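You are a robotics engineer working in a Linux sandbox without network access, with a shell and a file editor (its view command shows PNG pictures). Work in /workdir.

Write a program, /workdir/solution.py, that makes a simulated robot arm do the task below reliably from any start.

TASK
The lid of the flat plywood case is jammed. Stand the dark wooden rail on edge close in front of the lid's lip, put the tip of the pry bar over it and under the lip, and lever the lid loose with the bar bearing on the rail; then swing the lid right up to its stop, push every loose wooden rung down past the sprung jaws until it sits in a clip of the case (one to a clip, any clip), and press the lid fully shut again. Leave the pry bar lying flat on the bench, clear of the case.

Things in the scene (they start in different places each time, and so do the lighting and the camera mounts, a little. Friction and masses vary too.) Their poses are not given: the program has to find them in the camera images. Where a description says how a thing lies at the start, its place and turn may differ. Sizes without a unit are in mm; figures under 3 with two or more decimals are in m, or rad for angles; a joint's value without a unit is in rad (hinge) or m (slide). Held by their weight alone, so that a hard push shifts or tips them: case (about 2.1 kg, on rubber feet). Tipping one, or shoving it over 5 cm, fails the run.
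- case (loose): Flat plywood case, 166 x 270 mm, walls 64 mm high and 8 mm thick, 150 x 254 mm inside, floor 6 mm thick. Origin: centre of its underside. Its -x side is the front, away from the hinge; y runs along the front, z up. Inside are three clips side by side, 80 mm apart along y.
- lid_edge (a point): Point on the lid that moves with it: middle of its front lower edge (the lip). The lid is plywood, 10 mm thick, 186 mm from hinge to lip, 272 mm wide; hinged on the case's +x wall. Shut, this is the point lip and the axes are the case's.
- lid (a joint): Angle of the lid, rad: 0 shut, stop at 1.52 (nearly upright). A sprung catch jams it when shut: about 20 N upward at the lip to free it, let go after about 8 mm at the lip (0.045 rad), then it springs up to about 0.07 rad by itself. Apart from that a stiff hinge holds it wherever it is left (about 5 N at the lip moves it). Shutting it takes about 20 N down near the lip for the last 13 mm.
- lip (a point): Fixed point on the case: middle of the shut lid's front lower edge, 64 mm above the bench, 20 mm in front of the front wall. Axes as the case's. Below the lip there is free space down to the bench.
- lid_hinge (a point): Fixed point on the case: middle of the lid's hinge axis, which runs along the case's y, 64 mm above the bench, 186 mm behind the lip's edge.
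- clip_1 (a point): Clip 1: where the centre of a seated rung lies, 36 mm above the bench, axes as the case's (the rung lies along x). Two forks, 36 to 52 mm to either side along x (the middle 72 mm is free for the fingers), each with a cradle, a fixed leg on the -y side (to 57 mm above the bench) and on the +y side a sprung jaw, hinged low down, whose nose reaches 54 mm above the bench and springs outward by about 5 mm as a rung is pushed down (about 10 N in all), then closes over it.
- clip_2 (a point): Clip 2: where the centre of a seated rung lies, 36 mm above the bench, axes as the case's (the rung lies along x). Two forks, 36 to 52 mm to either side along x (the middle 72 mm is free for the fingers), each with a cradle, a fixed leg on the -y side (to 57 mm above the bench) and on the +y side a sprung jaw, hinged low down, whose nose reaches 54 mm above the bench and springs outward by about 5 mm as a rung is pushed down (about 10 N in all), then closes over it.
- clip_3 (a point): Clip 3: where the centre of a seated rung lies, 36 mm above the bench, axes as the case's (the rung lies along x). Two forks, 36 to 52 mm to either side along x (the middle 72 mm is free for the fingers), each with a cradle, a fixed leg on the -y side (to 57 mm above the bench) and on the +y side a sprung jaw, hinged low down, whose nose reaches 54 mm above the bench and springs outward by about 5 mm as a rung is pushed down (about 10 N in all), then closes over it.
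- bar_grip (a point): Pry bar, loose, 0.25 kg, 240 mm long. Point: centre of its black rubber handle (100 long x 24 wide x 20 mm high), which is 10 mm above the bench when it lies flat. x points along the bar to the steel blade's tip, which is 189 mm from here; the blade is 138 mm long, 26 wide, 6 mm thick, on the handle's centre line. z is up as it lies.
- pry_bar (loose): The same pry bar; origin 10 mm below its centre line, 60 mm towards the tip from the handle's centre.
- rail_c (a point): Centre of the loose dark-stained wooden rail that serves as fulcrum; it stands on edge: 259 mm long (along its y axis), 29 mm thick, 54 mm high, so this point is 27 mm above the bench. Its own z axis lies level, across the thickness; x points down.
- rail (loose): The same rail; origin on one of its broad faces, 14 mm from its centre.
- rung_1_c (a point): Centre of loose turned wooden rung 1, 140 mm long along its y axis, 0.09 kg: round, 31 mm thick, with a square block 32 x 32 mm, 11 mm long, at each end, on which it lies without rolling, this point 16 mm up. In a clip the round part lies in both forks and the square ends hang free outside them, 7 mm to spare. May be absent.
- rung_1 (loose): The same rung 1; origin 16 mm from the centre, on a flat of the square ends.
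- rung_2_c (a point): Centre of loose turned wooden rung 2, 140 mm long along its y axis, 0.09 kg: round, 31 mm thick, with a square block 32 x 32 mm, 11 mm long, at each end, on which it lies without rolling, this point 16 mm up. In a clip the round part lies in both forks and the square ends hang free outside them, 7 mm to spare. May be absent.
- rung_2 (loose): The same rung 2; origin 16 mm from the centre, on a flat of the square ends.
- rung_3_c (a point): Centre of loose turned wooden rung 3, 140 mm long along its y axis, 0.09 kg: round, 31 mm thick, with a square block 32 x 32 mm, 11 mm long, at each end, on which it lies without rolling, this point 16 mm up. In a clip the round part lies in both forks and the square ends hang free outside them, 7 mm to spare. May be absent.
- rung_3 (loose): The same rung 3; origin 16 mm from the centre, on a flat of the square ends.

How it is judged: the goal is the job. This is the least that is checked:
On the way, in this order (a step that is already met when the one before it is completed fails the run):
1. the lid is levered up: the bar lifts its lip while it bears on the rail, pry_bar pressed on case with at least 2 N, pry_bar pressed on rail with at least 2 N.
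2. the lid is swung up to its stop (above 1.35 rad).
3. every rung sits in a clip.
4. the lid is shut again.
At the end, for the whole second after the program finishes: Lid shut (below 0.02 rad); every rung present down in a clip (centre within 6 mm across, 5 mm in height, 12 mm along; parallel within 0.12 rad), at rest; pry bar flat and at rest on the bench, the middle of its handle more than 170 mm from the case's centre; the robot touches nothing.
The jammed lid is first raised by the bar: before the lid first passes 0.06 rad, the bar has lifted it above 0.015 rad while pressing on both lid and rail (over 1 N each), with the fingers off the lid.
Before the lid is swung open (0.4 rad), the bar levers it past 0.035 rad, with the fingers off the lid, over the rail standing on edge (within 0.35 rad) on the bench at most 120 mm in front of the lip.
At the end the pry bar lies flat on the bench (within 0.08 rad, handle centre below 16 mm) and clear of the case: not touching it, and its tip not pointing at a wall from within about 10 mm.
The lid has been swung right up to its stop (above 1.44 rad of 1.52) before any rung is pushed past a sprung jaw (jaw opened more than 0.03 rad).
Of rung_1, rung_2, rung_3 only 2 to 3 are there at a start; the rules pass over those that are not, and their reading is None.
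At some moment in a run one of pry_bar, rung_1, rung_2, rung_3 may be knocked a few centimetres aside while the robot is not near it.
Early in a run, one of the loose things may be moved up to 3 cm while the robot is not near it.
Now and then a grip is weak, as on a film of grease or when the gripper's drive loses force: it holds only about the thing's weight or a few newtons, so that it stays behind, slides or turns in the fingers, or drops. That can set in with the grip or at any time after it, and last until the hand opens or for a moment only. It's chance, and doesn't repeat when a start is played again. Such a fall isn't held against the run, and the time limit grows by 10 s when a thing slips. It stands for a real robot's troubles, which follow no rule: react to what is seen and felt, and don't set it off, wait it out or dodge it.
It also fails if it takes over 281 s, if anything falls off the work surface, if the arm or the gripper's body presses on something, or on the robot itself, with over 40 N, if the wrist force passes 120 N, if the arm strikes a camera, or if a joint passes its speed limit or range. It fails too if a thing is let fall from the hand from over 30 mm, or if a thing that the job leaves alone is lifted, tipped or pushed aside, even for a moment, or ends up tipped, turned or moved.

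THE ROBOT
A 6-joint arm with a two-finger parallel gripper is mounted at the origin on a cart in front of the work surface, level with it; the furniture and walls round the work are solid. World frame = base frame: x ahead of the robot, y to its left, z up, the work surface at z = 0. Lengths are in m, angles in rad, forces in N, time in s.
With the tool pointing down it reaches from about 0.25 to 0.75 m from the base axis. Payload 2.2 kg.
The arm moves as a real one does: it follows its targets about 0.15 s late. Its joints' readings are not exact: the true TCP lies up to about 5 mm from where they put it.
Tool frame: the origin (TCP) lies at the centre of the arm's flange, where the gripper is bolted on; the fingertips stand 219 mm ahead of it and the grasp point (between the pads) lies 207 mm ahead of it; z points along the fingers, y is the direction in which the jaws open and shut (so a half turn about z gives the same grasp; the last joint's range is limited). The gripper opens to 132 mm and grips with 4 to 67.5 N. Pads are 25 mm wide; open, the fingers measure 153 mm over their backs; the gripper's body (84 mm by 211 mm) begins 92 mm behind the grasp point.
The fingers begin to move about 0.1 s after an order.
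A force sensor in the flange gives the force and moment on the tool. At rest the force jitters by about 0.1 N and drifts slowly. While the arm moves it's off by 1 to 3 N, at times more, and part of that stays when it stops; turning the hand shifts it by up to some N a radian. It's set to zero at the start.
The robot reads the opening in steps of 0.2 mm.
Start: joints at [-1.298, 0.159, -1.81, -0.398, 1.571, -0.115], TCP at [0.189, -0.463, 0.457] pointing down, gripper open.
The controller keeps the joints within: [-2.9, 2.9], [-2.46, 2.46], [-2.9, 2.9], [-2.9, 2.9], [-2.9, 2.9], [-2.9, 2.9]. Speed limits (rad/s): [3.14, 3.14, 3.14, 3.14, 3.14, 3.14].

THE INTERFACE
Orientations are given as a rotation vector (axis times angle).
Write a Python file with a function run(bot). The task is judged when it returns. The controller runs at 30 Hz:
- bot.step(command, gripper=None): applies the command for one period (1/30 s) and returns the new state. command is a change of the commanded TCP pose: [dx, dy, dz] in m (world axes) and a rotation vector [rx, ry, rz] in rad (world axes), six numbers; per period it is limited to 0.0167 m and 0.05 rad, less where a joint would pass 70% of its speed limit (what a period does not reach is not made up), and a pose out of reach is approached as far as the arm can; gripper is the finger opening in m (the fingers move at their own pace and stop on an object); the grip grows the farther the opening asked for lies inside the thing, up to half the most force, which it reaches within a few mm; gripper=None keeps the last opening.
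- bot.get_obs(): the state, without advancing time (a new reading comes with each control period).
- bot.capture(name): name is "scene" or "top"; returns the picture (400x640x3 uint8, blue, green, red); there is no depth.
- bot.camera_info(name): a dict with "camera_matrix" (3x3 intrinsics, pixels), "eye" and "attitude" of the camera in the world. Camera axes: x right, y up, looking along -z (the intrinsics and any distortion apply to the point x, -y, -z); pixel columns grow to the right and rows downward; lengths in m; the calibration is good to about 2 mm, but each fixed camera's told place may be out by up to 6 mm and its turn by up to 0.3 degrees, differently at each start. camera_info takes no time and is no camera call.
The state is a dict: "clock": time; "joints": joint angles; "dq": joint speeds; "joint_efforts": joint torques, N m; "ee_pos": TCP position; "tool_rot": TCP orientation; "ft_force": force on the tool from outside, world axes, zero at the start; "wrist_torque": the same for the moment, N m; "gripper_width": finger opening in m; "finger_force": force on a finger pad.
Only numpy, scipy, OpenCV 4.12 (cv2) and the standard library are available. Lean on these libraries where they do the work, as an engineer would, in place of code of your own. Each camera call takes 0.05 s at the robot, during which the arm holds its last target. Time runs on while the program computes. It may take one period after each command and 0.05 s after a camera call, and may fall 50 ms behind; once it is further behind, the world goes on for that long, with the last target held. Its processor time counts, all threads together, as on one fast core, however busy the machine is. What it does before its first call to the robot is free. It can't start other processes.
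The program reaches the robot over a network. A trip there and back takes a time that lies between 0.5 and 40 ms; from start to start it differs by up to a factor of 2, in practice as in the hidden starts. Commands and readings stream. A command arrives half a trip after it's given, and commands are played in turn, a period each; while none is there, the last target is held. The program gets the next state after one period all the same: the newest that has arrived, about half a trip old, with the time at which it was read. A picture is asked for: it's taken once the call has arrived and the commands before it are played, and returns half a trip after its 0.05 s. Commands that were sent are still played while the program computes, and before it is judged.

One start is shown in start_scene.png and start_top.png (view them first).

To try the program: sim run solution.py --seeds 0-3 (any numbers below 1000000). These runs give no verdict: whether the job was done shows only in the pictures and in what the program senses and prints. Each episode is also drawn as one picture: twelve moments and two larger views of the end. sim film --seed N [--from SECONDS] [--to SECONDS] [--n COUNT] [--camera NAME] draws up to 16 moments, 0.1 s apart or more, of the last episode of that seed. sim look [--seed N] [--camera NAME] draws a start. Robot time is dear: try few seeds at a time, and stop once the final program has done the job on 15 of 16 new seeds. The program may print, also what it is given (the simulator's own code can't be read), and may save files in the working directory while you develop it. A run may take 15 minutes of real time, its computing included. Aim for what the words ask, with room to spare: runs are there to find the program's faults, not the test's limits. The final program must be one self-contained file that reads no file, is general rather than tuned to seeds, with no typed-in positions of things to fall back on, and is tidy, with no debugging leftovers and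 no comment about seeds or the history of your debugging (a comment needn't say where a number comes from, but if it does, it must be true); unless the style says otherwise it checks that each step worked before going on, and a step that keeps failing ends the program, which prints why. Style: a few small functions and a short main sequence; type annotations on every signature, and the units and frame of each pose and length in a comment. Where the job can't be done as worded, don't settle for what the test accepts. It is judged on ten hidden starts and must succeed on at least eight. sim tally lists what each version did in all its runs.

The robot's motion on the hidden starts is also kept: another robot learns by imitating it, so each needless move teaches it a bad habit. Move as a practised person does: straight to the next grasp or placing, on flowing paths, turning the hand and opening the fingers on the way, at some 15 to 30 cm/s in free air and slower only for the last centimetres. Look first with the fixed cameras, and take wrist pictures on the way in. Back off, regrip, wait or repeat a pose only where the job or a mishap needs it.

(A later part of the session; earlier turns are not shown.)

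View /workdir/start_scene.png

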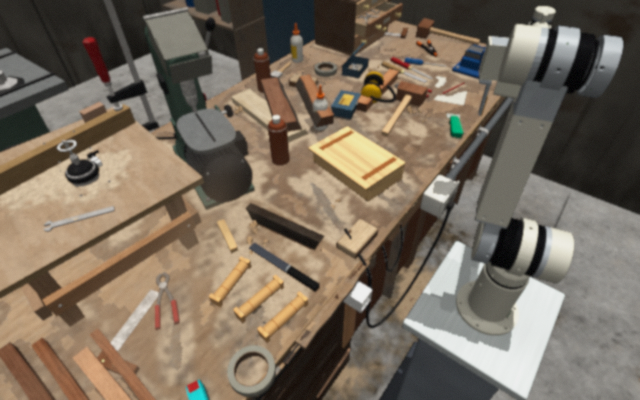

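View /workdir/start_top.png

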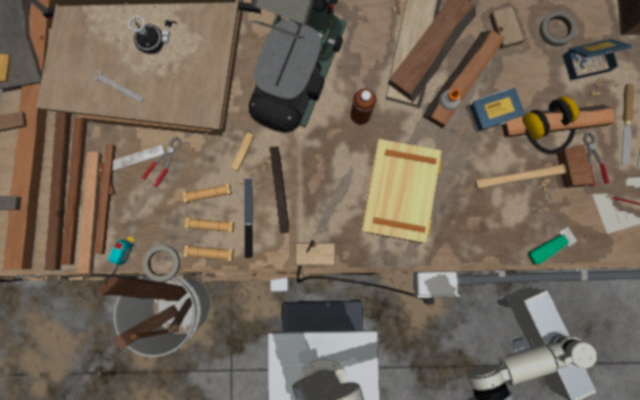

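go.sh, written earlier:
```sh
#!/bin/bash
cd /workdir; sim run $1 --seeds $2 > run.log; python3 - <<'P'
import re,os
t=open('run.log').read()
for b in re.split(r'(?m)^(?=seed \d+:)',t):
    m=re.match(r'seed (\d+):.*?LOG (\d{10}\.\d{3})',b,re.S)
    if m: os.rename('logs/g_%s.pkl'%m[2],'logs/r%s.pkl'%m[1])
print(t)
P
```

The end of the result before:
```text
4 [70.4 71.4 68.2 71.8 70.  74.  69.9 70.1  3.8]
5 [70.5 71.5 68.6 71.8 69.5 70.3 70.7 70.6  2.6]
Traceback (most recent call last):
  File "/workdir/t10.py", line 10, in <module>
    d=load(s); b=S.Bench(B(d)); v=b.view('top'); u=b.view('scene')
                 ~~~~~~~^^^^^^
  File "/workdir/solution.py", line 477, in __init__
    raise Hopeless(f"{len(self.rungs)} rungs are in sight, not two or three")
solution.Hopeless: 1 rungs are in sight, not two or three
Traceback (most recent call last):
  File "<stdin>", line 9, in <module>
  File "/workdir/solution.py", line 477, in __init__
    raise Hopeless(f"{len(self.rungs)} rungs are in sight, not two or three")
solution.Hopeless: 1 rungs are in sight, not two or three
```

```bash
cd /workdir && cat solution.py
```

```bash
cd /workdir && ls; cat t8.py t10.py dev.py rec.py go.sh; sim tally
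```

```text
"""Lever a jammed case open with a pry bar, clip the loose rungs into it and shut it again.

Lengths are in m, angles in rad, forces in N and times in s throughout.

spot   (x, y, yaw) of a thing on the bench, in the world as the top camera sees it.
pose   (x, y, z, heading, pitch, roll) of the grasp point, in the world as the robot reads it.
       The heading is that of the tool's x axis, level and across the jaws. With pitch and roll
       zero the fingers point down; positive pitch dips the x axis and positive roll swings the
       fingertips to the left of the heading.
thing  A thing's own frame has its origin on the bench, z up and x along its length. The case's
       frame is the one of the task: x from the lip to the hinge.
"""
from __future__ import annotations

import itertools
from dataclasses import dataclass
from typing import Any, Callable

import cv2
import numpy as np
from scipy.spatial.transform import Rotation

Array = np.ndarray
Leg = tuple[Array, float]  # a pose and the speed (m/s) at which to go there

DT = 1 / 30
FAST, BRISK, SLOW, FEEL = 0.28, 0.16, 0.07, 0.015  # m/s
TRIES = 4

# Tool frame, m.
GRASP_DEPTH = 0.207  # flange to grasp point
FINGERTIP = 0.012  # grasp point to fingertips
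PAD_HALF = 0.0125  # half a pad's width
FINGER = 0.0105  # a finger's thickness
BODY_HALF = (0.025, 0.1055)  # half the gripper's body across and along the jaws

# The arm's plane lies this far left of the base axis (m); the wrist's motor ends this far ahead and left of the tool (m).
ARM_OFFSET, WRIST_MOTOR = 0.057, (-0.168, -0.115)

# World, m. Left of FURNITURE_Y the bench's fixed furniture overhangs from FURNITURE_X on.
FURNITURE_X, FURNITURE_Y = 0.698, -0.06
BENCH_X = (0.32, 0.745)  # the free bench top
WORK_CENTRE, WORK_HALF = np.array([0.53, 0.05]), np.array([0.22, 0.47])  # where things are sought
CRUISE = 0.10  # height at which the grasp point clears everything but the open lid

# Case frame, m; lid angles in rad.
LIP_X, HINGE_X, RIM_Z = -0.103, 0.083, 0.064
LID_LENGTH, LID_THICK, LID_HALF = 0.186, 0.010, 0.136
LID_FREE, LID_UP, LID_STOP = 0.04, 1.47, 1.52  # past the catch, as good as up, at its stop
LIP_LIFT = 0.016  # how far the bar raises the lip
CLIP_Y, CLIP_Z = (0.08, 0.0, -0.08), 0.036
RAIL_GAP = 0.045  # from the lip to the rail's nearer face

# Things' own frames, m.
RAIL_THICK, RAIL_HIGH = 0.029, 0.054
HANDLE_WIDE, BAR_Z, BLADE_THICK, BAR_TIP = 0.024, 0.010, 0.006, 0.189
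BAR_HOLD = 0.028  # grip ahead of the handle's centre, near the bar's balance point
BAR_DIP, BAR_BITE = 0.10, 0.012  # its pitch (rad) on the way in, and how far the tip goes under the lip
RUNG_THICK, RUNG_Z, RUNG_OPENING = 0.031, 0.016, 0.05
OFFCUT_SIZE, OFFCUT_HIGH = (0.114, 0.066), 0.018  # a stray block that must not be touched


class Mishap(Exception):
    """A step went wrong in a way that another try may mend."""


class Slipped(Mishap):
    """The thing in hand has gone."""


class Hopeless(Exception):
    """The job cannot be finished."""


# ---------------------------------------------------------------- geometry

def turn(yaw: float) -> Array:
    """Rotation matrix about z."""
    c, s = np.cos(yaw), np.sin(yaw)
    return np.array([[c, -s, 0.0], [s, c, 0.0], [0.0, 0.0, 1.0]])


def to_world(points: Any, spot: Array) -> Array:
    """Points (m) of a thing's frame, given in the frame that its spot is given in."""
    return np.asarray(points) @ turn(spot[2]).T + [spot[0], spot[1], 0.0]


def to_thing(xy: Array, spot: Array) -> Array:
    """A place on the bench (m), given in the frame of the thing at the spot."""
    return turn(spot[2])[:2, :2].T @ (xy[:2] - spot[:2])


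def shifted(spot: Array, x: float, y: float = 0.0, yaw: float = 0.0) -> Array:
    """The spot that lies at (x, y, yaw) in the frame of another."""
    return np.r_[to_world([x, y, 0.0], spot)[:2], spot[2] + yaw]


def nearest_turn(angle: float, to: float, period: float = np.pi) -> float:
    """The angle, give or take whole periods, that is nearest to another."""
    return angle + period * round((to - angle) / period)


def gap(a: Array, size_a: tuple[float, float], b: Array, size_b: tuple[float, float]) -> float:
    """Clearance (m) of two rectangles, centred on their spots; negative if they overlap."""
    axes_a, axes_b = turn(a[2])[:2, :2], turn(b[2])[:2, :2]
    axes = np.c_[axes_a, axes_b].T
    spread = (np.abs(axes @ axes_a) @ size_a + np.abs(axes @ axes_b) @ size_b) / 2
    return float(np.max(np.abs(axes @ (b[:2] - a[:2])) - spread))


def lid_point(angle: float, along: float, above: float) -> tuple[float, float]:
    """(x, z) in the case's frame of a point `along` the lid from the hinge and `above` its underside (m)."""
    c, s = np.cos(angle), np.sin(angle)
    return HINGE_X - along * c + above * s, RIM_Z + along * s + above * c


def attitude(pose: Array) -> Rotation:
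    """The tool's orientation in the world."""
    return Rotation.from_euler("xyz", [np.pi + pose[5], pose[4], pose[3]])


def backed(pose: Array, point: Any) -> Array:
    """The pose that puts a point (tool axes, m from the grasp point) where the given one has the grasp point."""
    return np.r_[pose[:3] - attitude(pose).apply(point), pose[3:]]


def at_height(pose: Array, z: float) -> Array:
    """The pose with another z (m)."""
    return np.r_[pose[:2], z, pose[3:]]


# ---------------------------------------------------------------- vision

@dataclass(frozen=True)
class Shape:
    """What a thing looks like; lengths in m, in the thing's frame."""
    cue: str  # the picture's channel in which it outshines the bench
    parts: tuple[Array, ...]  # corners of its convex parts
    size: tuple[float, float]  # its outline from above
    middle: float  # x of that outline's centre
    height: float  # z of that outline
    seen_from: float = -np.inf  # x behind which it is hidden


def box(x: tuple[float, float], half_y: float, z: tuple[float, float]) -> Array:
    """Corners of a box (m, thing's frame)."""
    return np.array(list(itertools.product(x, (-half_y, half_y), z)))


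def rod(half_x: float, radius: float, z: float) -> Array:
    """Rim points of a cylinder along x (m, thing's frame)."""
    return np.array([(x, radius * np.cos(a), z + radius * np.sin(a))
                     for x in (-half_x, half_x) for a in np.arange(16) * np.pi / 8])


def lid_shape(angle: float) -> Shape:
    """The lit top face of the lid while it is nearly shut."""
    ends = [lid_point(angle, along, LID_THICK) for along in (0, LID_LENGTH)]
    face = np.array([(x, y, z) for x, z in ends for y in (-LID_HALF, LID_HALF)])
    return Shape("wood", (face,), (LID_LENGTH, 2 * LID_HALF), (LIP_X + HINGE_X) / 2, RIM_Z + LID_THICK)


def open_case_shape(angle: float) -> Shape:
    """The case with its lid nearly upright; the lid is the last part."""
    corners = [lid_point(angle, along, above) for along in (0, LID_LENGTH) for above in (0, LID_THICK)]
    lid = np.array([(x, y, z) for x, z in corners for y in (-LID_HALF, LID_HALF)])
    return Shape("yellow", (box((-HINGE_X, HINGE_X), 0.135, (0, RIM_Z)), lid), (2 * HINGE_X, 0.27), 0.0, RIM_Z)


RAIL = Shape("dark", (box((-0.1295, 0.1295), RAIL_THICK / 2, (0, RAIL_HIGH)),), (0.259, RAIL_THICK), 0.0, RAIL_HIGH)
BAR = Shape("grey", (box((-0.05, 0.05), HANDLE_WIDE / 2, (0, 0.02)), box((0.05, BAR_TIP), 0.013, (0.007, 0.013))),
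            (0.239, 0.025), 0.0695, 0.015)
# A rung's end faces lie in shade, so only the top of each square end counts towards its outline.
RUNG = Shape("yellow", (rod(0.06, RUNG_THICK / 2, RUNG_Z), box((-0.07, -0.059), 0.016, (0.022, 0.032)),
                        box((0.059, 0.07), 0.016, (0.022, 0.032))), (0.14, 0.032), 0.0, 0.025)


class View:
    """One picture, with the projection from the world (m) to its pixels."""

    def __init__(self, image: Array, info: dict, shift: Array) -> None:
        axes = np.diag([1.0, -1.0, -1.0]) @ Rotation.from_rotvec(info["attitude"]).as_matrix().T
        self.matrix = info["camera_matrix"] @ np.c_[axes, -axes @ (info["eye"] + shift)]
        linear = ((np.arange(256, dtype=np.float32) + 8) / 128) ** 2.2
        blue, green, red = cv2.split(cv2.LUT(image, linear))
        warm = (red + green) / 2
        yellow = cv2.log(warm / blue) / 2.2
        self.cues = {"yellow": yellow, "steel": -yellow, "red": cv2.log(red / green) / 2.2,
                     "wood": cv2.sqrt(np.maximum(green - blue, 0)), "light": cv2.log(warm) / 2.2, "dark": -warm, "grey": blue - warm}
        for cue in ("dark", "grey"):  # in units of the bench's own level, and blind to what is much brighter
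            level = abs(np.median(self.plan(cue, np.r_[WORK_CENTRE, 0], 0.0, WORK_HALF, 0.02)[0]))
            self.cues[cue] = np.maximum(self.cues[cue] / level, -1.4)

    def project(self, points: Array) -> Array:
        """Pixels of world points (m)."""
        image = points @ self.matrix[:, :3].T + self.matrix[:, 3]
        return image[:, :2] / image[:, 2:]

    def plan(self, cue: str, spot: Array, z: float, half: Array, cell: float) -> tuple[Array, Array]:
        """A cue's map of the plane at height z, `half` (m) each way from a spot, and its cell-to-world matrix."""
        cells = np.ceil(half / cell).astype(int)
        axes = turn(spot[2])[:2, :2] * cell
        to_bench = np.c_[axes, spot[:2] - axes @ cells]
        homography = self.matrix @ np.vstack([to_bench, [0, 0, z], [0, 0, 1]])
        return cv2.warpPerspective(self.cues[cue], homography, tuple(2 * cells + 1), borderMode=cv2.BORDER_REPLICATE,
                                   flags=cv2.INTER_LINEAR | cv2.WARP_INVERSE_MAP), to_bench

    def edges(self, cue: str, pixels: Array, normals: Array, reach: float = 0.0) -> Array:
        """How much the cue falls outward, for each pixel, at quarter pixels within `reach` along its normal."""
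        steps = np.arange(-reach - 1, reach + 1.01, 0.25)
        line = pixels[:, None] + steps[:, None] * normals[:, None]
        along = normals[:, None, ::-1] * [0.7, -0.7]
        profile = sum(cv2.remap(self.cues[cue], (line + k * along).astype(np.float32), None, cv2.INTER_CUBIC)
                      for k in (-1, 0, 1)) / 3
        return profile[:, :-8] - profile[:, 8:]


def slid(plan: Array, dx: int, dy: int) -> Array:
    """A map's values dx, dy cells away."""
    return np.roll(plan, (-dy, -dx), (0, 1))


def contrast_score(plan: Array, length: float, width: float) -> Array:
    """How far a rectangle (cells) about each cell outshines the strips round it, all along its length."""
    third, across = int(length / 3 - 0.5), int(width - 1) | 1
    inner = cv2.blur(plan, (third | 1, across))
    side, end = cv2.blur(plan, (3 * third | 1, 3)), cv2.blur(plan, (3, across))
    dx, dy = round(length / 2 + 1.5), round(width / 2 + 1.5)
    strips = np.array([slid(side, 0, dy), slid(side, 0, -dy), slid(end, dx, 0), slid(end, -dx, 0)])
    inside = np.minimum.reduce([inner, slid(inner, third, 0), slid(inner, -third, 0)])
    return inside - (strips.max(0) + strips.mean(0)) / 2


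def border_score(plan: Array, length: float, width: float) -> Array:
    """How well a rectangle (cells) about each cell is bounded by straight edges, light or dark, and plain inside."""
    gx, gy = cv2.Sobel(plan, cv2.CV_32F, 1, 0), cv2.Sobel(plan, cv2.CV_32F, 0, 1)
    dx, dy = round(length / 2), round(width / 2)
    end = np.abs(cv2.blur(gx / np.sqrt(gx * gx + 2 * gy * gy + 0.12), (1, 2 * dy - 3)))
    side = np.abs(cv2.blur(gy / np.sqrt(2 * gx * gx + gy * gy + 0.12), (2 * dx - 3, 1)))
    mottle = cv2.blur(np.minimum(np.hypot(gx, gy), 0.2), (2 * dx - 7, 2 * dy - 7))
    return 0.5 + (slid(end, dx, 0) + slid(end, -dx, 0) + slid(side, 0, dy) + slid(side, 0, -dy)) / 4 - 2 * mottle


def search(views: list[View], cue: str, size: tuple[float, float], z: float, cell: float,
           score: Callable[[Array, float, float], Array] = contrast_score,
           centre: Array = WORK_CENTRE, half: Array = WORK_HALF) -> list[Array]:
    """Spots of the likeliest rectangles of a size (m) at height z, within `half` (m) of `centre`, best first."""
    found = []
    for yaw in np.radians(np.arange(-90, 90, 5)):
        extent = np.abs(turn(yaw)[:2, :2]).T @ half + np.array(size) / 2 + 4 * cell
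        plans = [view.plan(cue, np.r_[centre, yaw], z, extent, cell) for view in views]
        scores = sum(score(plan, size[0] / cell, size[1] / cell) for plan, _ in plans)
        rows, columns = np.nonzero((scores >= cv2.dilate(scores, np.ones((9, 9), np.uint8))) & (scores > 0.02))
        xy = np.c_[columns, rows, np.ones(len(rows))] @ plans[0][1].T
        found.append(np.c_[xy, np.full(len(rows), yaw), scores[rows, columns]][np.all(np.abs(xy - centre) <= half, 1)])
    peaks = np.vstack(found)
    spots = []
    while len(peaks) and len(spots) < 8:
        spots.append(peaks[peaks[:, 3].argmax(), :3])
        offsets = (peaks[:, :2] - spots[-1][:2]) @ turn(spots[-1][2])[:2, :2]
        peaks = peaks[np.any(np.abs(offsets) > [0.7 * size[0], size[1]], 1)]
    return spots


def outline(view: View, shape: Shape, spot: Array) -> tuple[Array, Array, Array]:
    """Points along a thing's silhouette (m, thing's frame), their outward normals (pixels) and their parts."""
    points, normals, owners, hulls = [], [], [], []
    for owner, part in enumerate(shape.parts):
        pixels = view.project(to_world(part, spot)).astype(np.float32)
        ring = cv2.convexHull(pixels, returnPoints=False)[:, 0]
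        sides = pixels[np.roll(ring, -1)] - pixels[ring]
        lengths = np.linalg.norm(sides, axis=1)
        outward = sides[:, ::-1] * [1, -1] / lengths[:, None]
        hulls.append((outward, np.sum(outward * pixels[ring], 1)))
        for first, last, length, normal in zip(ring, np.roll(ring, -1), lengths, outward):
            count = int(min((length - 2.5) / 1.5, 24))
            if count > 0:
                share = (1.5 + (length - 3) * (np.arange(count) + 0.5) / count) / length
                points.append(part[first] + share[:, None] * (part[last] - part[first]))
                normals.append(np.tile(normal, (count, 1)))
                owners.append(np.full(count, owner))
    points, normals, owners = np.vstack(points), np.vstack(normals), np.concatenate(owners)
    beside = view.project(to_world(points, spot)) + 0.7 * normals
    free = points[:, 0] > shape.seen_from
    for owner, (outward, limits) in enumerate(hulls):
        free &= (owners == owner) | np.any(beside @ outward.T > limits, 1)
    return points[free], normals[free], owners[free]


@dataclass
class Sighting:
    """A shape fitted to the edges in one picture."""
    spot: Array
    sides: float  # share of its sides that lies on an edge
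    ends: float  # the same for its ends
    pixels: Array  # where those edges lie
    normals: Array
    strengths: Array
    on_end: Array  # which of them bound the thing lengthwise


def snap(view: View, cue: str, pixels: Array, normals: Array, reach: float) -> tuple[Array, Array]:
    """Offsets (pixels) and strengths of the edges next to an outline, once it is slid as a whole to suit them."""
< truncated lines 304-893 >
...acked(rest, [self.length - (tip - edge), 0, self.under])


def sight_blade(arm: Arm, bench: Bench, lever: Lever) -> None:
    """Measure how far the held blade sticks out; where it shows sideways calibrates the camera."""
    top, hand, length = bench.view("top"), arm.reading(), lever.length
    corners = box((length - 0.085, length), 0.013, (lever.under - BLADE_THICK, lever.under))
    blade = attitude(np.r_[0, 0, 0, 0, hand[4:]]).apply(corners) + [0, 0, hand[2] - bench.calibration.bench_z]
    expected = bench.seen_at(hand)
    seen = fit(top, Shape("steel", (blade,), BAR.size, 0.0, RIM_Z, length - 0.075), expected, 6.0)
    if seen.sides < 0.5 or seen.ends < 0.3 or abs(seen.spot[2] - expected[2]) > 0.1:
        raise Mishap("the blade is not where the hand should hold it")
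    bench.calibration.learn(shifted(seen.spot, length - 0.035), shifted(hand[[0, 1, 3]], length - 0.035), hand[3] + np.pi / 2)
    lever.length += to_thing(shifted(seen.spot, length), shifted(expected, length))[0]
    bench.follow_case(top)
    if not rail_ready(bench):
        raise Mishap("the case has moved away from the rail")


def insert_bar(arm: Arm, bench: Bench) -> Lever:
    """Bring the held bar, tip dipped, over the rail and slide the tip under the lip."""
    lever = Lever(bench, pry_place(bench), arm.source[2] - bench.calibration.bench_z - BAR_Z + BLADE_THICK / 2)
    ready = lever.pose((lever.edge(BAR_DIP) + LIP_X) / 2, BAR_DIP, 0.006)
    arm.move(way_to(arm, [(at_height(ready, CRUISE + 0.012), FAST), (ready, 0.1)], lever.length))
    arm.pause(0.15)
    sight_blade(arm, bench, lever)
    if arm.move([(lever.pose(LIP_X - 0.010, BAR_DIP, 0.002), SLOW), (lever.pose(LIP_X + BAR_BITE, BAR_DIP, 0.002), 0.045)],
                lambda: -arm.jolt() @ turn(bench.case[2])[:, 0] > 5):
        raise Mishap("the blade did not get under the lip")
    return lever


def bear_down(arm: Arm, lever: Lever) -> None:
    """Press the blade onto the rail and roll it over the rail's edge until the lip is well past the catch."""
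    tip = LIP_X + BAR_BITE
    slack = RIM_Z - RAIL_HIGH - BLADE_THICK
    lowest = lever.pose(tip, -(slack + LIP_LIFT) / (tip - lever.edge(-1.0)), 0.0)[2]
    free, lift, pitch, rate = arm.steady_force()[2], 0.002, BAR_DIP, 0.0
    while arm.pose[2] > lowest:
        bearing = arm.force()[2] - free
        if bearing > 45:
            raise Mishap("the lid does not yield to the bar")
        lift = float(np.clip(lift + np.clip(0.0015 * (bearing - 6), -0.012, 0.012) * DT, -0.007, max(lift, -0.001)))
        on_rail = bearing > 2.5 or lift < -0.006  # the tip may rise to the lip only once the blade bears on the rail
        rate += 0.25 * (0.24 * (on_rail or pitch > 0.02) - rate)
        pitch -= rate * DT
        arm.step(lever.pose(tip, pitch, lift))
    arm.pause(0.1)


def loosen_lid(arm: Arm, bench: Bench) -> None:
    """Stand the rail, lever the lid loose over it and lay the bar down again."""
    if bench.bar.home is not None:  # an earlier try went wrong with the bar
        stow_bar(arm, bench)
        bench.look_at_lid()
        if bench.lid > LID_FREE:
            return
    if bench.rail.mark is None or not rail_ready(bench):
        if not locate(arm, bench, bench.rail):
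            raise Mishap("the rail is not seen standing on edge")
        if not rail_ready(bench):
            stand_rail(arm, bench)
    if not locate(arm, bench, bench.bar):
        raise Mishap("the pry bar is not in sight")
    take_bar(arm, bench)
    top = bench.view("top")
    bench.follow_case(top)
    arm.confirm_grip(HANDLE_WIDE)
    if not bench.follow_rail(top) or not rail_ready(bench):
        arm.release(HANDLE_WIDE + 0.016)
        bench.rail.mark = None
        raise Mishap("the rail does not stand before the lip")
    bench.bar.mark = None
    try:
        bear_down(arm, insert_bar(arm, bench))
    finally:
        if arm.held is not None:
            lay_bar(arm, bench)
    bench.look_at_lid()
    if bench.lid < LID_FREE:
        raise Mishap("the lid is still jammed")


# ---------------------------------------------------------------- the lid

def sweep(start: float, stop: float, pose_at: Callable[[float], Array]) -> list[Leg]:
    """Legs that go with the lid from one angle to another, gently at both ends."""
    angles = np.linspace(start, stop, 24)
    ease = np.minimum(np.abs(angles - start), np.abs(angles - stop))
    return [(pose_at(angle), speed) for angle, speed in zip(angles, np.interp(ease, [0, 0.25], [0.05, 0.19]))]


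def open_lid(arm: Arm, bench: Bench) -> None:
    """Hook the shut fingers under the lip and swing the lid up to its stop."""
    y, radius, start = pry_place(bench), LID_LENGTH - 0.013, bench.lid

    def hook(angle: float, along: float = radius, above: float = 0.0) -> Array:
        """The pose with the fingertips' upper edge at a point of the lid's frame (m)."""
        x, z = lid_point(angle, along, above)
        pitch = np.interp(angle, [0.7, LID_STOP], [-0.85, -0.4])
        return backed(bench.pose(bench.case, [x, y, z], pitch=pitch), [PAD_HALF, 0, FINGERTIP])

    way_in = [(hook(start, LID_LENGTH + 0.035, 0.025), FAST), (hook(start, LID_LENGTH + 0.010, -0.011), 0.1),
              (hook(start, radius, -0.017), SLOW)]
    if start > LID_STOP / 2:
        way_in = [(hook(start, radius, -0.06), FAST)]
    arm.follow(travel(arm, way_in + sweep(start, LID_STOP + 0.005, hook), 0.0, 0.3), bump=20.0)
    arm.pause(0.1)
    top = bench.view("top")
    bench.look_at_open_lid(top)
    seen = fit(top, BAR, bench.bar.spot, 3.0)
    if seen.sides > 0.8 and abs(seen.spot[2] - bench.bar.spot[2]) < 0.03:
        bench.bar.spot = seen.spot
        bench.calibrate_by(bench.bar, BAR_HOLD)
    if bench.lid < LID_UP:
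        raise Mishap("the lid is not at its stop")


def shut_lid(arm: Arm, bench: Bench) -> None:
    """Reach over the open lid, draw it down with the shut fingers and press it home near the lip."""
    y, radius, start = min(pry_place(bench), -0.02), LID_LENGTH - 0.021, bench.lid
    heading = nearest_turn(0.0, arm.pose[3] - bench.case[2])

    def press(angle: float, along: float = radius, above: float = LID_THICK) -> Array:
        """The pose with the fingertips' front edge at a point of the lid's frame (m)."""
        x, z = lid_point(angle, along, above)
        return backed(bench.pose(bench.case, [x, y, z], heading), [-PAD_HALF * np.cos(heading), 0, FINGERTIP])

    way_in = [(press(0.2), FAST), (press(0.1), SLOW)]
    if start > LID_STOP / 2:
        over = press(start, LID_LENGTH + 0.025, LID_THICK + 0.014)
        way_in = [(backed(over, [0.065 * np.cos(heading), 0, 0]), FAST), (over, FAST),
                  (press(start, radius, LID_THICK + 0.010), BRISK)] + sweep(start, 0.1, press)
    arm.follow(travel(arm, way_in, 0.0, 0.3), bump=25.0)
    bench.lid = 0.0
    free = arm.force()[2]
    arm.move([(press(0.02), 0.03), (press(-0.06), 0.012)], lambda: arm.force()[2] - free > 30, bump=70.0)
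    height = arm.pose[2] - press(0.0)[2]
    arm.move([(at_height(arm.pose, 0.16), BRISK)], bump=70.0)
    bench.look_at_lid()
    print("shut", height, bench.lid)
    if bench.lid > LID_FREE or height > 0.006:
        raise Mishap("the lid is not shut")


# ---------------------------------------------------------------- the rungs

def rung_grasp(bench: Bench, spot: Array) -> tuple[Array, float]:
    """The pose to grip a rung at a spot, leaning towards the robot under the furniture, and its centre's tool z (m)."""
    heading = nearest_turn(spot[2], bench.case[2])
    if np.arctan2(spot[1], spot[0]) - heading > 2.8:  # the last joint's range
        heading += np.pi
    centre = bench.pose(spot, [0, 0, RUNG_Z], heading - spot[2])
    lean = min((centre[0] - inboard(centre)[0]) / GRASP_DEPTH, 0.33)
    centre[5] = -lean * np.sign(np.sin(heading))
    room = RUNG_Z - 0.003 - (RUNG_OPENING / 2 + FINGER) * np.sin(lean)  # for the fingertips, below the centre
    depth = max(FINGERTIP - room / np.cos(lean), 0.001)
    return backed(centre, [0, 0, depth]), depth


def clip_pose(arm: Arm, bench: Bench, y: float) -> Array:
    """The pose at a rung's centre in a clip; the hand leans outward if the wrist's motor would meet the open lid."""
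    pose = bench.pose(bench.case, [0, y, CLIP_Z], nearest_turn(0.0, arm.pose[3] - bench.case[2]))
    base_turn = np.arctan2(pose[1], pose[0]) - np.arcsin(ARM_OFFSET / np.hypot(pose[0], pose[1]))
    motor = to_thing(shifted(np.r_[pose[:2], base_turn], *WRIST_MOTOR), bench.case)
    if motor[0] > HINGE_X - 0.04 and abs(motor[1]) < LID_HALF + 0.025:
        pose[5] = 0.13 * np.sign(np.sin(pose[3]))
    return pose


def dodge_wall(arm: Arm, goal: Array, way: Array) -> Array:
    """Lift the held rung off a wall and move the pose `goal` along a way (unit vector, world); returns the new one."""
    up = at_height(goal, arm.reading()[2] + 0.005)
    goal = up + np.r_[0.005 * way, 0, 0, 0]
    arm.follow(np.linspace(arm.pose, up, 3)[1:], bump=40.0)
    arm.move([(goal, SLOW)], bump=40.0)
    return goal


def push_home(arm: Arm, seat: Array) -> bool:
    """Push the held rung down into its clip, off any wall that it meets; True if it stops hard at the pose `seat`."""
    along, side = turn(seat[3])[:, 0], turn(seat[3])[:, 1]
    free, free_moment = arm.steady_force(), np.array(arm.state["wrist_torque"])
    goal, dodges = np.array(arm.pose), []
    while goal[2] > seat[2] - 0.014:
        height, force = arm.reading()[2] - seat[2], arm.force() - free
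        tipping = (arm.state["wrist_torque"] - free_moment) @ side  # its sign tells which end is being lifted
        if height > 0.039 and abs(tipping) > 0.2 and force[2] > 2.5 and dodges in ([], [np.sign(tipping)]):
            dodges.append(np.sign(tipping))
            print("dodge", height, tipping, force)
            goal = dodge_wall(arm, goal, dodges[-1] * along)
        elif force[2] > (15 if height < 0.004 else 35) or height < -0.005:
            arm.halt()
            print("push", height, force)
            if height > 0.03:
                raise Mishap("the rung does not go into its clip")
            return abs(height) < 0.004
        else:
            squeeze = force @ side
            goal[:3] += side * 0.003 * (squeeze - np.clip(squeeze, -7, 7)) * DT
            goal[2] -= (0.035 if height > 0.042 else 0.05 if goal[2] > seat[2] + 0.001 else 0.02) * DT
            arm.step(goal)
    return False


def feel_top(arm: Arm, bench: Bench, centre: Array, force: float) -> float:
    """Press the shut fingers down over a pose until they meet a force; returns the fingertips' height (m) over the bench."""
    tips = bench.calibration.bench_z + FINGERTIP
    arm.follow(travel(arm, [(at_height(centre, tips + 0.115), FAST)], 0.0))
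    arm.pause(0.3)
    free = arm.force()[2]
    arm.move([(at_height(centre, tips + 0.027), 0.02)], lambda: arm.force()[2] - free > force, bump=70.0)
    height = arm.pose[2] - tips
    arm.move([(at_height(centre, arm.pose[2] + 0.006), SLOW)], bump=70.0)
    return height


def rescue_rung(arm: Arm, bench: Bench, rung: Thing) -> None:
    """Pick up a rung that has fallen into the case or onto something, and lay it where it first lay."""
    home, _ = rung_grasp(bench, rung.home)
    arm.move(way_to(arm, way_down(home)[:1]))
    arm.pause(0.2)
    spot = find_arrival(rung.before, bench.view("top"), shifted(bench.case, -0.1)[:2], np.array([0.17, 0.2]))
    if spot is None:
        raise Mishap("a rung is not in sight")
    grasp, _ = rung_grasp(bench, spot)
    top = feel_top(arm, bench, grasp, 5.0)
    arm.release(RUNG_OPENING - 0.004)
    arm.move([(at_height(grasp, bench.calibration.bench_z + max(top - 0.012, RUNG_Z)), 0.03)], arm.touches(np.inf, 6.0))
    arm.close_on(RUNG_THICK)
    arm.confirm_grip(RUNG_THICK)
    arm.source = home
    up = at_height(arm.pose, CRUISE + 0.03)
    set_down(arm, home, [(at_height(up, arm.pose[2] + 0.035), 0.05), (up, BRISK)])
    rung.spot = rung.home


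def take_rung(arm: Arm, bench: Bench, rung: Thing) -> Array:
    """Grip a rung in the middle; returns where its centre is (m, tool axes, from the grasp point)."""
    grasp, depth = rung_grasp(bench, rung.spot)
    opening = bench.opening(rung, 0.0, RUNG_THICK, (RUNG_OPENING - RUNG_THICK) / 2)
    if not reach(arm, bench, rung, way_down(grasp), opening, arm.touches(grasp[2] + 0.018, 6.0)):
        arm.pause(0.1)
    arm.close_on(RUNG_THICK)
    top = bench.view("top")
    bench.follow_case(top)
    bench.look_at_open_lid(top)
    if rung.home is None:
        rung.home, rung.before = rung.spot, top
    arm.confirm_grip(RUNG_THICK)
    if bench.lid < LID_UP:
        arm.release(RUNG_OPENING)
        raise Mishap("the lid is not at its stop")
    short = attitude(grasp).inv().apply(grasp[:3] - arm.reading()[:3])
    return np.array([short[0], 0, depth + short[2]])


def seat_rung(arm: Arm, bench: Bench, rung: Thing, y: float) -> None:
    """Carry a rung to the clip at case-frame y (m) and push it in."""
    if bench.lid < LID_UP:
        open_lid(arm, bench)
    if not locate(arm, bench, rung):
        if rung.home is not None:
            rescue_rung(arm, bench, rung)
        if not locate(arm, bench, rung):
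            raise Mishap("a rung is not in sight")
    centre = take_rung(arm, bench, rung)
    clip = clip_pose(arm, bench, y)
    seat = backed(clip, centre)
    arm.move(way_to(arm, [(at_height(seat, seat[2] + 0.068), FAST), (at_height(seat, seat[2] + 0.053), 0.05)]))
    try:
        seated = push_home(arm, seat)
    except Slipped:
        seated = False
    arm.release(RUNG_OPENING - 0.004)
    if not seated and abs(feel_top(arm, bench, clip, 25.0) - CLIP_Z - RUNG_THICK / 2) > 0.005:
        raise Mishap("the rung is not down in its clip")
    bench.rungs.remove(rung)


# ---------------------------------------------------------------- the job

def attempt(name: str, step: Callable[..., None], arm: Arm, *arguments: Any) -> None:
    """Do a step, laying down what is in hand and trying again after a mishap."""
    for _ in range(TRIES):
        try:
            if arm.held is not None:
                set_down(arm, arm.source, way_up(arm.pose))
            return step(arm, *arguments)
        except Mishap as mishap:
            print(f"{name}: {mishap}")
    raise Hopeless(f"{name} failed {TRIES} times")


def run(bot: Any) -> None:
    """Do the job, or print why it cannot be done."""
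    cv2.setNumThreads(1)
    try:
        arm, bench = Arm(bot), Bench(bot)
        attempt("loosening the lid", loosen_lid, arm, bench)
        attempt("opening the lid", open_lid, arm, bench)
        for rung, y in zip(sorted(bench.rungs, key=lambda one: -one.spot[0]), CLIP_Y[-len(bench.rungs):]):
            attempt("seating a rung", seat_rung, arm, bench, rung, y)
        attempt("shutting the lid", shut_lid, arm, bench)
        attempt("leaving the bar", stow_bar, arm, bench)
    except Hopeless as reason:
        print(f"stopped: {reason}")
```

```text
an.py
data
dev.py
e1.py
e2.py
ed.py
g.log
go.sh
grab.py
ins.py
kin.py
logs
mont.py
mot.py
pics
plot.py
pt.py
rec.py
ren.py
replay.py
run.log
seated.py
show.py
solution.py
start_scene.png
start_top.png
t1.py
t10.py
t2.py
t3.py
t3.txt
t4.py
t5.py
t6.py
t7.py
t8.py
t9.py
util.py
vis.py
from util import *
import solution as S, time
np.set_printoptions(precision=3,suppress=True,linewidth=200); cv2.setNumThreads(1)
class B:
    def __init__(s,d): s.d=d;s.k=0
    def capture(s,n): s.k+=1; return s.d[n][int(s.k>2)]
    def camera_info(s,n): return s.d[n+'_info']
import sys
for s in eval(sys.argv[1]):
    try:
        b=S.Bench(B(load(s)))
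        t=time.process_time(); p=S.rail_place(b); t=time.process_time()-t; st=[b.still_there(x) for x in [b.rail,b.bar]+b.rungs]; b.rail.spot=p
        t2=time.process_time();y=S.pry_place(b);t2=time.process_time()-t2
        print(s,'%.3f %.3f'%(t,t2),len(b.rungs),b.offcut,'slide %.3f skew %.2f room %.3f pry %.3f gap %.3f'%(S.to_thing(p,b.case)[1],p[2]-b.case[2]-np.pi/2,S.gap(p,S.RAIL.size,b.offcut,S.OFFCUT_SIZE),y,S.LIP_X-S.rail_face(b,y)),all(st),S.rail_ready(b))
    except S.Hopeless as e: print(s,e)
from util import *
import solution as S
np.set_printoptions(precision=1,suppress=True,linewidth=200); cv2.setNumThreads(1)
class B:
    def __init__(s,d): s.d=d
    def capture(s,n): return s.d[n][0]
    def camera_info(s,n): return s.d[n+'_info']
out=[];prof=[]
for s in range(48):
    d=load(s); b=S.Bench(B(d)); v=b.view('top'); u=b.view('scene')
    row=[]
    for r in b.rungs:
        rr=[]
        for w,im,sp in ((v,d['top'][0],r.spot),(u,d['scene'][0],r.mark.spot)):
            sp=sp.copy(); sp[2]=S.nearest_turn(sp[2],np.pi/2)
            lin=((im.astype(np.float32))/128)**2.2; w.cues['b']=lin[...,0].copy(); w.cues['w']=(lin[...,1]+lin[...,2])/2
            g=lambda c:w.plan(c,sp,.032,np.array([.1,.008]),.0005)[0].mean(0)
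            bl,wa,ye=g('b'),g('w'),g('yellow'); x=(np.arange(len(bl))-len(bl)//2)*.5
            for sgn in (1,-1):
                o=(sgn*x>84)&(sgn*x<94); k=wa[o].sum()/bl[o].sum(); f=wa-k*bl
                for ff in (f,ye):
                    gr=-(np.roll(ff,-6)-np.roll(ff,6))*sgn; gr=gr*((sgn*x>60)&(sgn*x<82)); wt=np.clip(gr-.6*gr.max(),0,None); rr.append((wt*x).sum()/wt.sum()*sgn)
        row.append(rr+[(r.mark.spot[1]-r.spot[1])*1e3])
    out+=row; print(s,np.mean(row,0))
out=np.array(out); print(out.mean(0),out.std(0))
print('len top',(out[:,0]+out[:,2]).mean(),(out[:,0]+out[:,2]).std(),'scene',(out[:,4]+out[:,6]).mean(),(out[:,4]+out[:,6]).std())
import sys; sys.path.insert(0,'/workdir')
import numpy as np, solution as S, rec
np.set_printoptions(precision=4,suppress=True,linewidth=200)
def run(bot): rec.wrap(S.run,bot)
import pickle,time,os,traceback
class Rec:
    def __init__(s,bot): s.b=bot; s.st=[]; s.im=[]; s.notes=[]
    def step(s,c,gripper=None):
        o=s.b.step(c,gripper=gripper); s.st.append(dict(o,cmd=list(c),g=gripper)); return o
    def get_obs(s): return s.b.get_obs()
    def camera_info(s,n): return s.b.camera_info(n)
    def capture(s,n):
        im=s.b.capture(n); s.im.append(dict(name=n,im=im,info=s.b.camera_info(n),obs=s.b.get_obs(),k=len(s.st))); return im
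    def save(s):
        h="%.3f"%time.time(); print('LOG',h,flush=True)
        pickle.dump(dict(st=s.st,im=s.im,notes=s.notes),open('/workdir/logs/g_%s.pkl'%h,'wb'))
def wrap(fn,bot):
    r=Rec(bot)
    try: fn(r)
    except Exception: print(traceback.format_exc())
    r.save()
#!/bin/bash
cd /workdir; sim run $1 --seeds $2 > run.log; python3 - <<'P'
import re,os
t=open('run.log').read()
for b in re.split(r'(?m)^(?=seed \d+:)',t):
    m=re.match(r'seed (\d+):.*?LOG (\d{10}\.\d{3})',b,re.S)
    if m: os.rename('logs/g_%s.pkl'%m[2],'logs/r%s.pkl'%m[1])
print(t)
P
version 1, grab.py: 2 runs, on seeds 0-1; peak wrist force 0 N, highest fall 0 mm, largest shift of a thing to be left alone 0 mm
version 2, grab.py: 48 runs, on seeds 0-47; peak wrist force 0 N, highest fall 0 mm, largest shift of a thing to be left alone 0 mm
version 3, e1.py: 1 runs, on seeds 0; peak wrist force 42 N, highest fall 0 mm, largest shift of a thing to be left alone 0 mm
version 4, e2.py: 1 runs, on seeds 0; peak wrist force 42 N, highest fall 0 mm, largest shift of a thing to be left alone 0 mm
version 5, dev.py: 4 runs, on seeds 4,21-23; peak wrist force 49 N, highest fall 0 mm, largest shift of a thing to be left alone 0 mm
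The program as it stands hasn't run.
```

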